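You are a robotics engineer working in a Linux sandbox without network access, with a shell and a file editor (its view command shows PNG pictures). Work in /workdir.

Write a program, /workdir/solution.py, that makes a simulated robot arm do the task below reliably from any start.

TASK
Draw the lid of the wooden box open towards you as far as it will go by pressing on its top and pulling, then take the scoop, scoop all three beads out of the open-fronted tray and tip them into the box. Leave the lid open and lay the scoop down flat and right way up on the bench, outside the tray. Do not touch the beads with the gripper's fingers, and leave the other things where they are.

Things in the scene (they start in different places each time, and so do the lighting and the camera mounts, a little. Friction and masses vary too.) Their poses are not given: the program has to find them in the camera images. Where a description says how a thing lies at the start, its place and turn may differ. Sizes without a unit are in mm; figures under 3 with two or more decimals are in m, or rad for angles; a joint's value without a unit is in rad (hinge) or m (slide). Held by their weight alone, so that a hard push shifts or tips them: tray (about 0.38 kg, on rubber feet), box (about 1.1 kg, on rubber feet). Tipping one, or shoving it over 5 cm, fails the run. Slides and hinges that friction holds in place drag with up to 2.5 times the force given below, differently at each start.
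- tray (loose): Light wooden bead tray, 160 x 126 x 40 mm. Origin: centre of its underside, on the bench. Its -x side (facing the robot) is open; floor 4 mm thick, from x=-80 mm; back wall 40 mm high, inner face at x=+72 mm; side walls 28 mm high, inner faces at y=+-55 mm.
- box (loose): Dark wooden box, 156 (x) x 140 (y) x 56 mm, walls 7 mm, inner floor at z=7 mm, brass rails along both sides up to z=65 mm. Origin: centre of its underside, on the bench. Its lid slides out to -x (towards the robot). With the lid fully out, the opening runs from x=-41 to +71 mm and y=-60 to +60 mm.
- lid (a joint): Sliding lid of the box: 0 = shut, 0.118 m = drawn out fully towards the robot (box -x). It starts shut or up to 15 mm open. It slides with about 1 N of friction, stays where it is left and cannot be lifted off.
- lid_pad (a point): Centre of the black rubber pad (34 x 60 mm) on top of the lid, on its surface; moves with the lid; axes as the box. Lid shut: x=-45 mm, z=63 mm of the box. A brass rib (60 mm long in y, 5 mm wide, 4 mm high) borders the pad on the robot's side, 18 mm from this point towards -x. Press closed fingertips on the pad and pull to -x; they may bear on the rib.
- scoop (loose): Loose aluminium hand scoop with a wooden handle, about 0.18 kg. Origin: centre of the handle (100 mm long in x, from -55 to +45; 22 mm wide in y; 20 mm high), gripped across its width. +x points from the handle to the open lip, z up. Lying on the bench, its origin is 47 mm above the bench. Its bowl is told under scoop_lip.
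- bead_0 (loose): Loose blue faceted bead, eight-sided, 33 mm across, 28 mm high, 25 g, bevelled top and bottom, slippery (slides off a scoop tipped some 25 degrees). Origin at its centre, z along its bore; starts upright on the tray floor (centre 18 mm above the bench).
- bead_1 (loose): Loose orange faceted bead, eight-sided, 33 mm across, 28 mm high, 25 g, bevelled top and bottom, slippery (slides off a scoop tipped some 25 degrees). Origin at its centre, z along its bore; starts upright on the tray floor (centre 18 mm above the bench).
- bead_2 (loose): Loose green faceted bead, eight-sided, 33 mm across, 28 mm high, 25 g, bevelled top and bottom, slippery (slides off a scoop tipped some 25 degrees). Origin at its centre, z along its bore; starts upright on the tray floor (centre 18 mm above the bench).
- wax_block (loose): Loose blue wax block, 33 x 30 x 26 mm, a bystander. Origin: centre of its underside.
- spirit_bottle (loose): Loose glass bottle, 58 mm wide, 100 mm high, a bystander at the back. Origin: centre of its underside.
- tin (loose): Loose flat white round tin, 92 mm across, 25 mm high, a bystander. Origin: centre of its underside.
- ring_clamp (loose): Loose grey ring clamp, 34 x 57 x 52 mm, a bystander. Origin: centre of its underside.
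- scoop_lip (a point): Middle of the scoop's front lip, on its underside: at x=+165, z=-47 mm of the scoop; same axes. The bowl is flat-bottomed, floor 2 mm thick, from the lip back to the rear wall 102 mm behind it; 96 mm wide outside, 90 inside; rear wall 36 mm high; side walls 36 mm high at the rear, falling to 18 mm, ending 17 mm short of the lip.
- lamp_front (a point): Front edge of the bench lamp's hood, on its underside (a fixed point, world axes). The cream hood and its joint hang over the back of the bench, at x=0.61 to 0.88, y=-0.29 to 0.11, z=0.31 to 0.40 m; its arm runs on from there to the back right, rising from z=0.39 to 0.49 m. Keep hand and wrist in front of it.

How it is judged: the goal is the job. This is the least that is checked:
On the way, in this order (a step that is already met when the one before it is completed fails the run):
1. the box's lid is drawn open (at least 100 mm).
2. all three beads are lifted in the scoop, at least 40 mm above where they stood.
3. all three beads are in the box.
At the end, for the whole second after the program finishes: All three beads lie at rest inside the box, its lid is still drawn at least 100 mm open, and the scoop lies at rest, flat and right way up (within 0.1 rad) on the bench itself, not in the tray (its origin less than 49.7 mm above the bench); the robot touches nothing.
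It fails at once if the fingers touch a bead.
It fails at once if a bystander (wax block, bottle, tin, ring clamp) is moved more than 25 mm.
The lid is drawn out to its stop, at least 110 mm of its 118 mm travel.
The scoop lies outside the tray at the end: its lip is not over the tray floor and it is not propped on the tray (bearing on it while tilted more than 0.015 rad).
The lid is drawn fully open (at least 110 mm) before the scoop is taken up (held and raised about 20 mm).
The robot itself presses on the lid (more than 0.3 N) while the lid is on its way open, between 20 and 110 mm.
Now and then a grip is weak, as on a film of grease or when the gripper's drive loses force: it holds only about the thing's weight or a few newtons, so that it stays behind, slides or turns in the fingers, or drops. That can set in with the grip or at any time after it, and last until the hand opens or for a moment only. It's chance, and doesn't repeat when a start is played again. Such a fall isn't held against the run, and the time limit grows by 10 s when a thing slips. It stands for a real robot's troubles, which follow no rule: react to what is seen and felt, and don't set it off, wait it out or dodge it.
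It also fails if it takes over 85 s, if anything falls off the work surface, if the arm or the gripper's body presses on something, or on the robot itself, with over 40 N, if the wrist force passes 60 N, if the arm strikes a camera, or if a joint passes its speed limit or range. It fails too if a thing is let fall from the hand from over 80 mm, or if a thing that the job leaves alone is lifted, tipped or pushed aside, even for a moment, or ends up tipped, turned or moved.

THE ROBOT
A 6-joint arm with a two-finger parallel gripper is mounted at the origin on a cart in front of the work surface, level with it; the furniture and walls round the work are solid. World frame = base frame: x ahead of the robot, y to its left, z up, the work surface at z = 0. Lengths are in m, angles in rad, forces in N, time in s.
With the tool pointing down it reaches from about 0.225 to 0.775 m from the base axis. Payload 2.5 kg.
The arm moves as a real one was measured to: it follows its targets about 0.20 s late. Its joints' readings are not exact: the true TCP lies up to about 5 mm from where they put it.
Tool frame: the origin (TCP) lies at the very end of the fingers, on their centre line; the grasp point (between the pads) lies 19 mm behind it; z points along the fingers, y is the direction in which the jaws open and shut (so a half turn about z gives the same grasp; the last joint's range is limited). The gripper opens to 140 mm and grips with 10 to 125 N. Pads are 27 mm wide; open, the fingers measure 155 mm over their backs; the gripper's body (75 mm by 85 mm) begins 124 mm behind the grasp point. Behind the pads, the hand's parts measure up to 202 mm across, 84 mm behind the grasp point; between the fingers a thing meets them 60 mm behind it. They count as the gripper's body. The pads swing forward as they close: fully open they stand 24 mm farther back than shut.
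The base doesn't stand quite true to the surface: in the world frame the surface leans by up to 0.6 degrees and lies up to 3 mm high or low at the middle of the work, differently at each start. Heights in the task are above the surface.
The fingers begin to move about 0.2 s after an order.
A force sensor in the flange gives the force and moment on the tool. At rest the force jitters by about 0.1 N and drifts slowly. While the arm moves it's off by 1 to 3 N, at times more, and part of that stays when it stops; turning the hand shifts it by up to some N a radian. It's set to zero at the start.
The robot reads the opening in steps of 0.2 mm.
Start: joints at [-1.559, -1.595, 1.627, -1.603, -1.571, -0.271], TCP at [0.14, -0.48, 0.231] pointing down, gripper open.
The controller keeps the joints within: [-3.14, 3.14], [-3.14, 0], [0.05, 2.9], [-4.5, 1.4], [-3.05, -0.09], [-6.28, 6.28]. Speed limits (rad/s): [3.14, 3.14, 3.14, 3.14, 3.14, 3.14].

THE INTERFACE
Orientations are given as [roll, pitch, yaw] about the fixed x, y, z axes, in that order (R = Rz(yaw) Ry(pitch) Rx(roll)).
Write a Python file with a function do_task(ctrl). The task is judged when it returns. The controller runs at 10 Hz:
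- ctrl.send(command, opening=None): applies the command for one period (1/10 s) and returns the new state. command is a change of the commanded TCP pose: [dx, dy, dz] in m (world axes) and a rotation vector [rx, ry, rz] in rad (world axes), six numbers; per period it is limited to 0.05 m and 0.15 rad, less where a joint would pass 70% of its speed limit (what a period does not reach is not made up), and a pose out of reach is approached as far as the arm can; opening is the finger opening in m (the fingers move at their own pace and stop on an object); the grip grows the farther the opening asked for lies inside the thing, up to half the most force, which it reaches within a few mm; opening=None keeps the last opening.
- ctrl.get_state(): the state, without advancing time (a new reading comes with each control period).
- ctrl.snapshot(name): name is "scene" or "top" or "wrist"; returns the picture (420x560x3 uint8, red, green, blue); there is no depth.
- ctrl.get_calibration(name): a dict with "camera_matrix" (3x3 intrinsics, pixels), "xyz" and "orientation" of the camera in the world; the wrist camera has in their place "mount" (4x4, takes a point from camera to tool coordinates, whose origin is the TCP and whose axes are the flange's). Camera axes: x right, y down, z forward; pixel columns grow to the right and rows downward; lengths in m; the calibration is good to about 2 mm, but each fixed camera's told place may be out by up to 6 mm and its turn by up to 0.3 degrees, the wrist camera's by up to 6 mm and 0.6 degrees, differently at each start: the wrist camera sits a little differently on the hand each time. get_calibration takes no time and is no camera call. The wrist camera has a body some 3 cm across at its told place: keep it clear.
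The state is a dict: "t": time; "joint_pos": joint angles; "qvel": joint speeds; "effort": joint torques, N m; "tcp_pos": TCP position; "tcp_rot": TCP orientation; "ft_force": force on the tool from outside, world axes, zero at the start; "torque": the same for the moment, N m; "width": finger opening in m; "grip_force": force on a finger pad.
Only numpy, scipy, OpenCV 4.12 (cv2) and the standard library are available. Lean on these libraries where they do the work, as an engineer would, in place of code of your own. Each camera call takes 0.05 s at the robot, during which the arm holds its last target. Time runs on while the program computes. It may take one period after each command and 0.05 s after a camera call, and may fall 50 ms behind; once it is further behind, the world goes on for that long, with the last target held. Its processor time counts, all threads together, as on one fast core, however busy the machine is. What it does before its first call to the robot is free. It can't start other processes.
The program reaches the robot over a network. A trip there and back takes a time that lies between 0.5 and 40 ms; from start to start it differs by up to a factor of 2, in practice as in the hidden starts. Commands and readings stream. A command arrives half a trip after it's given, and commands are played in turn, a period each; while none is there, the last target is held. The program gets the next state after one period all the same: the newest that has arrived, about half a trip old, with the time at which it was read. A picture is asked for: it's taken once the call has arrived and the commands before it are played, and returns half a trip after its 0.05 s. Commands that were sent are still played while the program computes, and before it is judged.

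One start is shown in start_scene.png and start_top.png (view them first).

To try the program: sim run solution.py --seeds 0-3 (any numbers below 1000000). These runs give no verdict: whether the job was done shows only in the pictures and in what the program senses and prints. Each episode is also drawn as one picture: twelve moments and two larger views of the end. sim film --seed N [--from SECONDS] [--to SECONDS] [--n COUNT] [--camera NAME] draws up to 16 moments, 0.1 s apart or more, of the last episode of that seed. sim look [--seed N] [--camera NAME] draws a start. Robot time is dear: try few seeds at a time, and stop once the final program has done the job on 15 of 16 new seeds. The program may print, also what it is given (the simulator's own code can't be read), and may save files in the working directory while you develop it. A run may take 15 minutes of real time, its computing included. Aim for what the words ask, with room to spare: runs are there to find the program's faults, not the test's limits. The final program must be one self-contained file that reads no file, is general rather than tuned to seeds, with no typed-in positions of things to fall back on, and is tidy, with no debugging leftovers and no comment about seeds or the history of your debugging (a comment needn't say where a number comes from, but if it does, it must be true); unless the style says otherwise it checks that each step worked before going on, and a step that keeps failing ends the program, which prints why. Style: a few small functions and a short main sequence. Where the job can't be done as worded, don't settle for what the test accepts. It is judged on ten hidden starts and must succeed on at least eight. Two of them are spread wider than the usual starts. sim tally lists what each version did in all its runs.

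View /workdir/start_scene.png

View /workdir/start_top.png

```bash
cd /workdir; ls -la; sim --help; sim run --help; sim look --help; sim film --help; nproc; python3 -V
```

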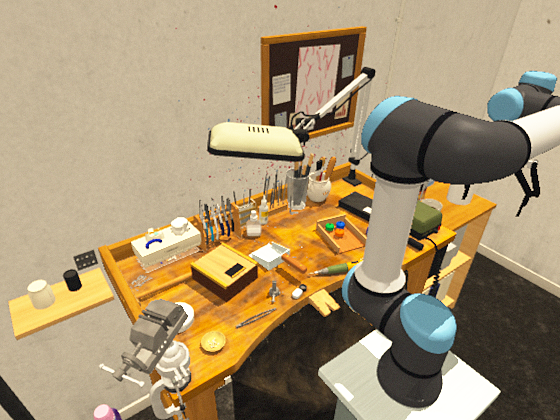

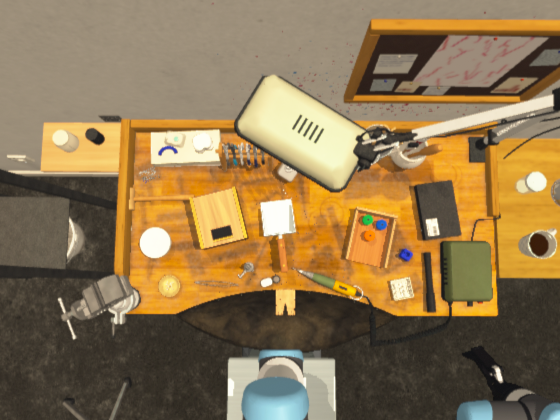

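```text
total 744
drwxr-xr-x  3 agent agent   4096 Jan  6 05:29 .
drwxr-xr-x 23 root  root    4096 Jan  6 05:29 ..
drwxr-xr-x  2 agent agent   4096 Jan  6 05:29 pics
-rw-r--r--  1 agent agent 437273 Jan  1  1970 start_scene.png
-rw-r--r--  1 agent agent 309708 Jan  1  1970 start_top.png
usage: sim [-h] {run,look,film,tally} ...

positional arguments:
  {run,look,film,tally}

options:
  -h, --help            show this help message and exit
usage: sim run [-h] [--seeds SEEDS] [--film] program

positional arguments:
  program

options:
  -h, --help     show this help message and exit
  --seeds SEEDS
  --film
usage: sim look [-h] [--seed SEED] [--camera CAMERA]

options:
  -h, --help       show this help message and exit
  --seed SEED
  --camera CAMERA
usage: sim film [-h] [--seed SEED] [--from START] [--to STOP] [--n N]
                [--camera CAMERA]

options:
  -h, --help       show this help message and exit
  --seed SEED
  --from START
  --to STOP
  --n N
  --camera CAMERA
4
Python 3.13.15
```

```bash
cd /workdir; ls pics; for s in 1 2 3; do sim look --seed $s --camera top; done; sim look --seed 1 --camera wrist; ls -la pics; python3 -c "import cv2,scipy,numpy;print(cv2.__version__,scipy.__version__)"; pip list 2>/dev/null
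```

```text
picture: /workdir/pics/look_1.png
picture: /workdir/pics/look_2.png
picture: /workdir/pics/look_3.png
picture: /workdir/pics/look_4.png
total 1324
drwxr-xr-x 2 agent agent   4096 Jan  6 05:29 .
drwxr-xr-x 3 agent agent   4096 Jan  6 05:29 ..
-rw-r--r-- 1 agent agent 312069 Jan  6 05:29 look_1.png
-rw-r--r-- 1 agent agent 315180 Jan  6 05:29 look_2.png
-rw-r--r-- 1 agent agent 309096 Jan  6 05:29 look_3.png
-rw-r--r-- 1 agent agent 403493 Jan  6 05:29 look_4.png
4.12.0 1.16.1
```

```bash
cd /workdir; cat > probe.py <<'E'
import numpy as np, cv2, pickle, time
def do_task(ctrl):
    s=ctrl.get_state(); print(s)
    for n in ("scene","top","wrist"):
        print(n, ctrl.get_calibration(n))
E
sim run probe.py --seeds 1; python3 -c "
import cv2,numpy as np
im=[cv2.resize(cv2.imread(f)[100:340,110:510],None,fx=2.2,fy=2.2,interpolation=cv2.INTER_CUBIC) for f in ['start_top.png']+['pics/look_%d.png'%i for i in (1,2,3)]]
cv2.imwrite('m.png',np.vstack([np.hstack(im[:2]),np.hstack(im[2:])]))"
```

View /workdir/m.png

View /workdir/pics/look_4.png

```text
seed 1: ran (1.3 s)
  peaks (forces smoothed over 0.04 s; joint_speed as a share of its limit): {'wrist_N': 0.02, 'joint_speed': 0.0}
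  printed:
    {'t': 0.0, 'joint_pos': array([-1.559292, -1.594488,  1.6272  , -1.603524, -1.570788, -0.271284]), 'qvel': array([-6.60754165e-04,  6.10590967e-04, -2.16177954e-03,  4.12963251e-05,
            2.37343670e-03,  1.78417995e-03]), 'effort': array([ 2.02961876e-01, -2.25514753e+01, -2.36951853e+01, -2.63224564e+00,
            1.62379658e-02,  3.35976497e-03]), 'tcp_pos': array([ 0.13953583, -0.4801542 ,  0.23119548]), 'tcp_rot': array([-3.14158883e+00, -1.73313191e-05, -1.28800800e+00]), 'ft_force': array([0., 0., 0.]), 'torque': array([0.00512911, 0.00341921, 0.0019327 ]), 'grip_force': 0.0, 'width': 0.140049}
    scene {'camera_matrix': array([[380.72159078,   0.        , 274.82661318],
           [  0.        , 380.72159078, 214.18052879],
           [  0.        ,   0.        ,   1.        ]]), 'xyz': array([-0.20597776,  0.58568733,  0.86497161]), 'orientation': array([-2.18097935e+00, -3.16989037e-04, -2.19807276e+00])}
    top {'camera_matrix': array([[486.60842725,   0.        , 280.49580645],
           [  0.        , 486.60842725, 210.19904368],
           [  0.        ,   0.        ,   1.        ]]), 'xyz': array([0.42072944, 0.00466018, 1.49254205]), 'orientation': array([-3.0494906 , -0.00541555, -1.58998065])}
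    wrist {'camera_matrix': array([[309.5181445 ,   0.        , 285.90340786],
           [  0.        , 309.5181445 , 209.33703874],
           [  0.        ,   0.        ,   1.        ]]), 'mount': array([[ 1.37455099e-03, -9.70565825e-01, -2.40832077e-01,
             7.99366025e-02],
           [ 9.99998805e-01,  1.16367169e-03,  1.01784354e-03,
            -5.81817376e-03],
           [-7.07634690e-04, -2.40833188e-01,  9.70566265e-01,
            -2.24270376e-01],
           [ 0.00000000e+00,  0.00000000e+00,  0.00000000e+00,
             1.00000000e+00]])}
1 run
```

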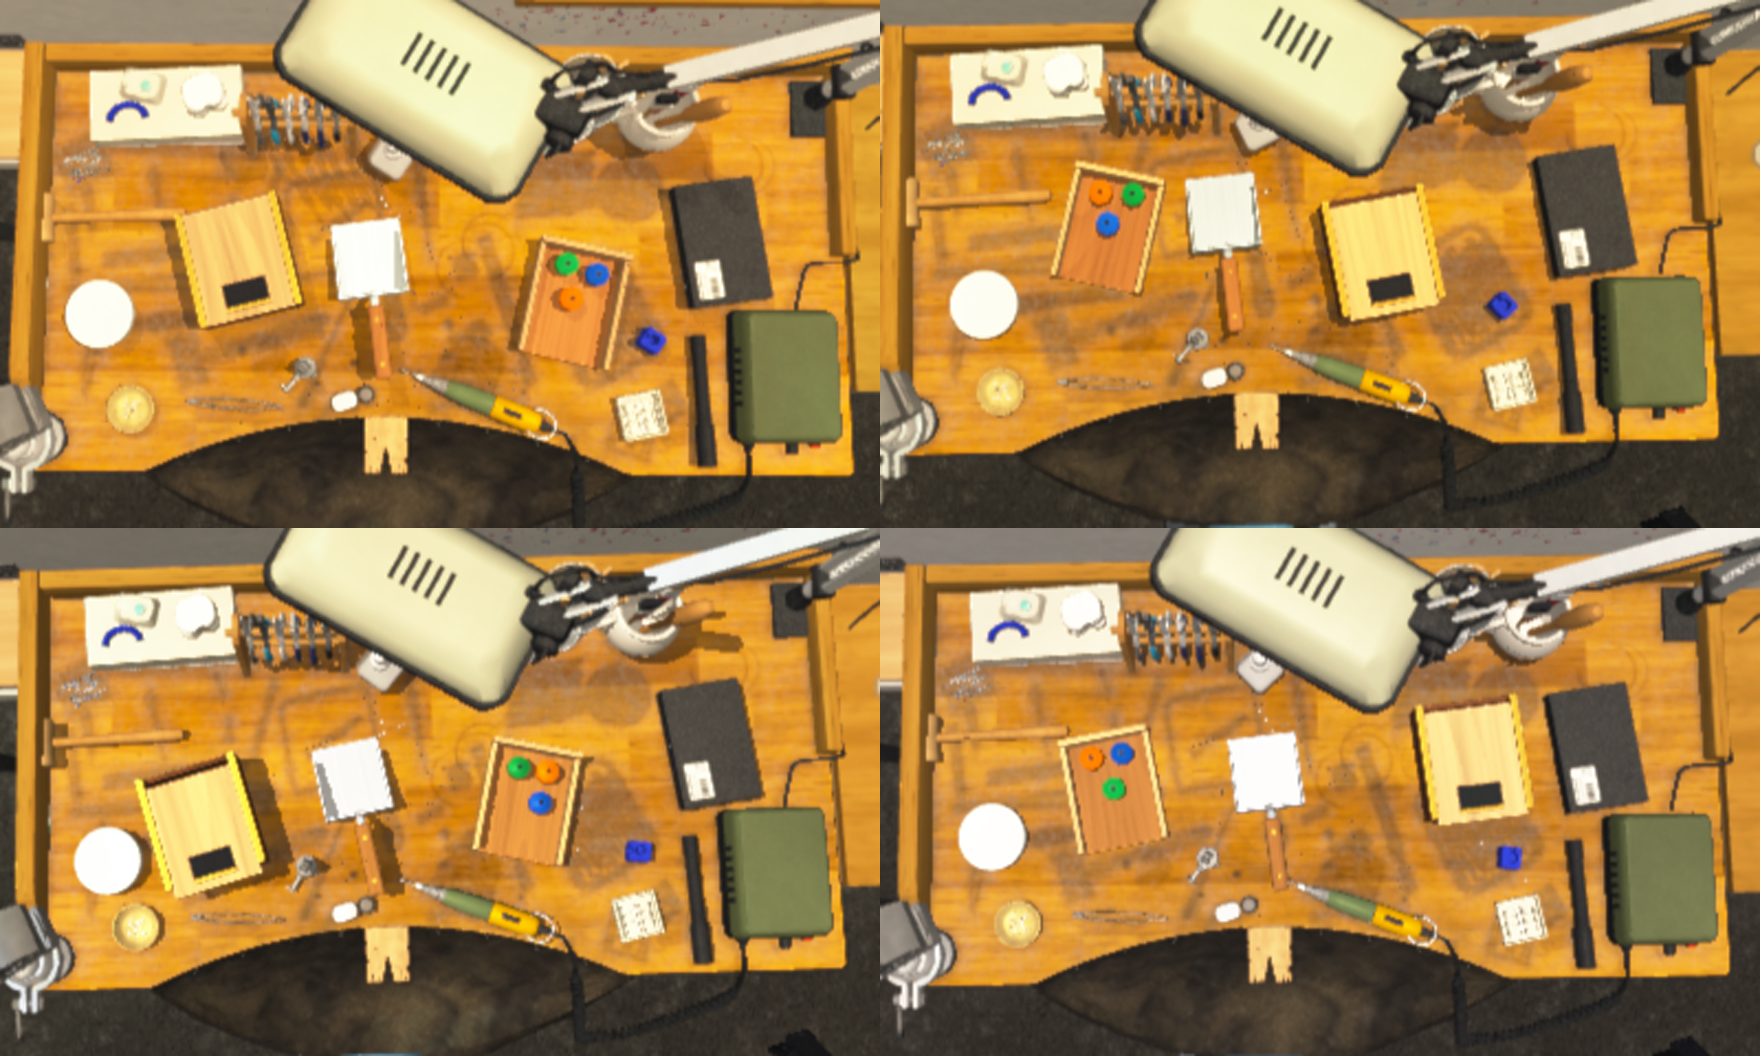

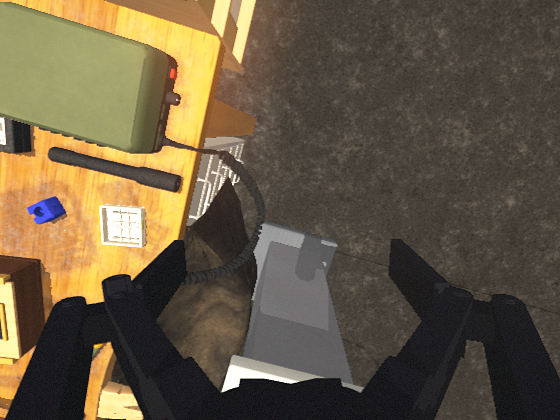

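```bash
cd /workdir; mkdir -p data; cat > probe.py <<'E'
import numpy as np, pickle, glob
def do_task(ctrl):
    d={n:(ctrl.snapshot(n),ctrl.get_calibration(n)) for n in ("top","scene","wrist")}
    k="%d"%abs(int(d['top'][1]['xyz'][0]*1e7))
    pickle.dump(d,open("/workdir/data/top_%s.pkl"%k,"wb"))
E
time sim run probe.py --seeds 0-19 | tail -3; ls data
cat > v.py <<'E'
import cv2,numpy as np,pickle,glob
from scipy.spatial.transform import Rotation as Ro
ims=[]
for f in sorted(glob.glob('data/top_*.pkl')):
    im,c=pickle.load(open(f,'rb'))['top']
    R=Ro.from_euler('xyz',c['orientation']).as_matrix()
    X,Y=np.meshgrid(np.arange(.8,.3,-.002),np.arange(.48,-.48,-.002),indexing='ij')
    P=(np.stack([X,Y,X*0+.04],-1)-c['xyz'])@R@c['camera_matrix'].T
    ims.append(cv2.remap(im,(P[...,0]/P[...,2]).astype('f4'),(P[...,1]/P[...,2]).astype('f4'),cv2.INTER_CUBIC)[...,::-1])
cv2.imwrite('m.png',np.vstack([np.hstack(ims[i:i+4]) for i in range(0,20,4)]))
E
python3 v.py
```

View /workdir/m.png

```text
seed 19: ran (1.53 s)
  peaks (forces smoothed over 0.04 s; joint_speed as a share of its limit): {'wrist_N': 0.03, 'joint_speed': 0.0}
20 run
top_3668964.pkl
top_3778535.pkl
top_3795822.pkl
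top_3801141.pkl
top_3813984.pkl
top_3847677.pkl
top_3852675.pkl
top_3858251.pkl
top_3891115.pkl
top_3919727.pkl
top_3927748.pkl
top_3948740.pkl
top_4023555.pkl
top_4027201.pkl
top_4036042.pkl
top_4079508.pkl
top_4088586.pkl
top_4174484.pkl
top_4193149.pkl
top_4207294.pkl

real	0m45.147s
user	0m0.035s
sys	0m0.018s
```

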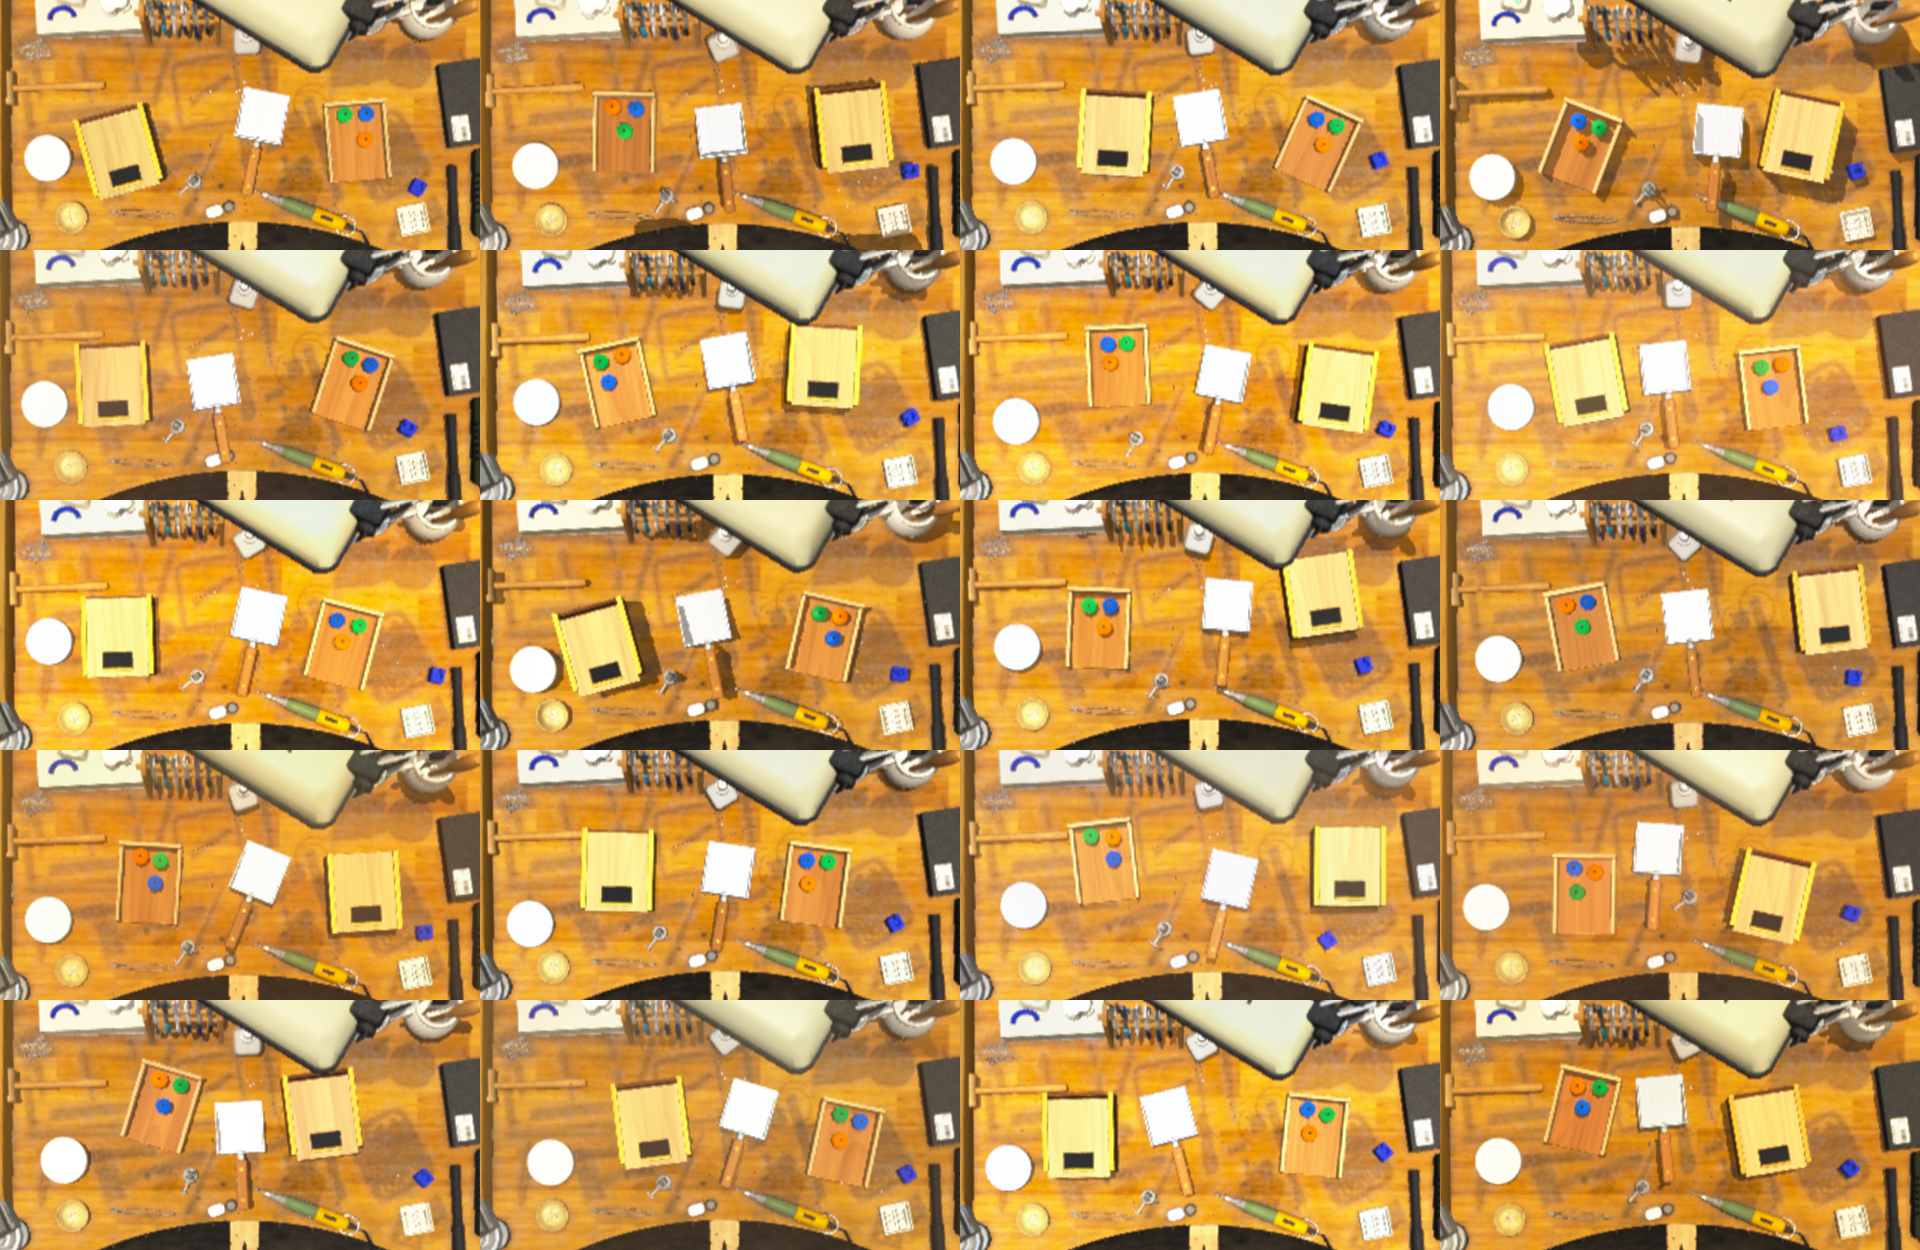

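```bash
cd /workdir; cat > probe2.py <<'E'
import numpy as np, pickle, cv2
from scipy.spatial.transform import Rotation as Rot
def hand(yaw,lean): return Rot.from_euler('ZYX',[yaw,-lean,np.pi])
def do_task(ctrl):
    s=ctrl.get_state(); p=s['tcp_pos'].copy(); r=Rot.from_euler('xyz',s['tcp_rot'])
    d={'top':(ctrl.snapshot('top'),ctrl.get_calibration('top')),'w':[],'log':[]}
    def move(p1,r1,T,op=None):
        nonlocal p,r
        n=int(T*10); u=np.linspace(0,1,n+1); u=u*u*(3-2*u); dp=np.array(p1)-p; dr=(r1*r.inv()).as_rotvec()
        for k in np.diff(u): d['log'].append(ctrl.send(np.r_[dp*k,dr*k],op))
        p,r=np.array(p1),r1
        for i in range(6): s=ctrl.send(np.zeros(6)); d['log'].append(s)
        print(np.round(s['tcp_pos']-p,4), np.round((Rot.from_euler('xyz',s['tcp_rot'])*r.inv()).as_rotvec(),4), s['joint_pos'].round(2), s['ft_force'].round(2),s['width'])
        d['w'].append((ctrl.snapshot('wrist'),ctrl.get_calibration('wrist'),s))
    move([.47,-.23,.17],hand(0,.35),2)
    move([.47,0,.15],hand(0,.35),1.2,0.06)
    move([.47,.23,.17],hand(0,.35),1.2,0.0)
    pickle.dump(d,open("/workdir/data/sw_%d.pkl"%abs(int(d['top'][1]['xyz'][0]*1e7)),"wb"))
E
sim run probe2.py --seeds 0-3; python3 -c "
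import cv2,numpy as np,pickle,glob
cv2.imwrite('m.png',np.vstack([np.hstack([w[0] for w in pickle.load(open(f,'rb'))['w']]) for f in sorted(glob.glob('data/sw*'))])[...,::-1])"
```

View /workdir/m.png

```text
seed 0: ran (7.83 s)
  peaks (forces smoothed over 0.04 s; joint_speed as a share of its limit): {'wrist_N': 0.93, 'joint_speed': 0.25}
  printed:
    [-0. -0.  0.] [ 0.0001  0.     -0.0002] [-0.9  -1.75  2.03 -2.08 -1.3  -0.87] [-7.45 -3.92 -2.58] 0.140049
    [ 0.     -0.0001  0.    ] [ 0.     -0.0001  0.    ] [-0.39 -1.91  2.23 -2.21 -1.44 -0.37] [-7.05 -3.95 -2.58] 0.060021000000000005
    [ 0.     -0.0001  0.    ] [ 0. -0.  0.] [ 0.25 -1.73  2.05 -2.23 -1.66  0.24] [-7.05 -3.92 -2.55] 0.0
seed 1: ran (7.78 s)
  peaks (forces smoothed over 0.04 s; joint_speed as a share of its limit): {'wrist_N': 0.94, 'joint_speed': 0.25}
  printed:
    [-0.0001 -0.     -0.    ] [ 0.0001  0.0001 -0.0002] [-0.9  -1.75  2.03 -2.08 -1.3  -0.87] [-0.32  5.88  1.12] 0.140049
    [ 0.     -0.0001  0.    ] [-0. -0.  0.] [-0.39 -1.91  2.23 -2.21 -1.44 -0.37] [-0.16  5.45  0.86] 0.060021000000000005
    [ 0.     -0.0001  0.    ] [-0. -0. -0.] [ 0.25 -1.73  2.05 -2.23 -1.66  0.24] [-0.4   5.55  1.27] 0.0
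seed 2: ran (7.78 s)
  peaks (forces smoothed over 0.04 s; joint_speed as a share of its limit): {'wrist_N': 0.94, 'joint_speed': 0.25}
  printed:
    [-0.0001 -0.      0.    ] [ 0.0001  0.     -0.0002] [-0.9  -1.75  2.03 -2.08 -1.3  -0.87] [-1.04  1.71  0.  ] 0.140049
    [-0.     -0.0001  0.    ] [-0.     -0.      0.0001] [-0.39 -1.91  2.23 -2.21 -1.44 -0.37] [-0.12  1.79  1.05] 0.060021000000000005
    [-0.     -0.0001 -0.    ] [-0.     -0.      0.0001] [ 0.25 -1.73  2.05 -2.23 -1.66  0.24] [-0.39  1.09  0.19] 0.0
seed 3: ran (7.77 s)
  peaks (forces smoothed over 0.04 s; joint_speed as a share of its limit): {'wrist_N': 0.94, 'joint_speed': 0.25}
  printed:
    [-0.0001 -0.0001  0.    ] [-0.      0.0001 -0.0002] [-0.9  -1.75  2.03 -2.08 -1.3  -0.87] [-2.1  -0.5  -0.96] 0.140049
    [-0.     -0.0001  0.    ] [-0.0001  0.      0.    ] [-0.39 -1.91  2.23 -2.21 -1.44 -0.37] [-2.44 -0.66 -0.45] 0.060021000000000005
    [-0.     -0.0001 -0.    ] [-0.0001  0.      0.    ] [ 0.25 -1.73  2.05 -2.23 -1.66  0.24] [-1.44 -0.06 -0.49] 0.0
seed 0 drawn, picture: /workdir/pics/film_25_0.png
seed 1 drawn, picture: /workdir/pics/film_25_1.png
seed 2 drawn, picture: /workdir/pics/film_25_2.png
seed 3 drawn, picture: /workdir/pics/film_25_3.png
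4 run
```

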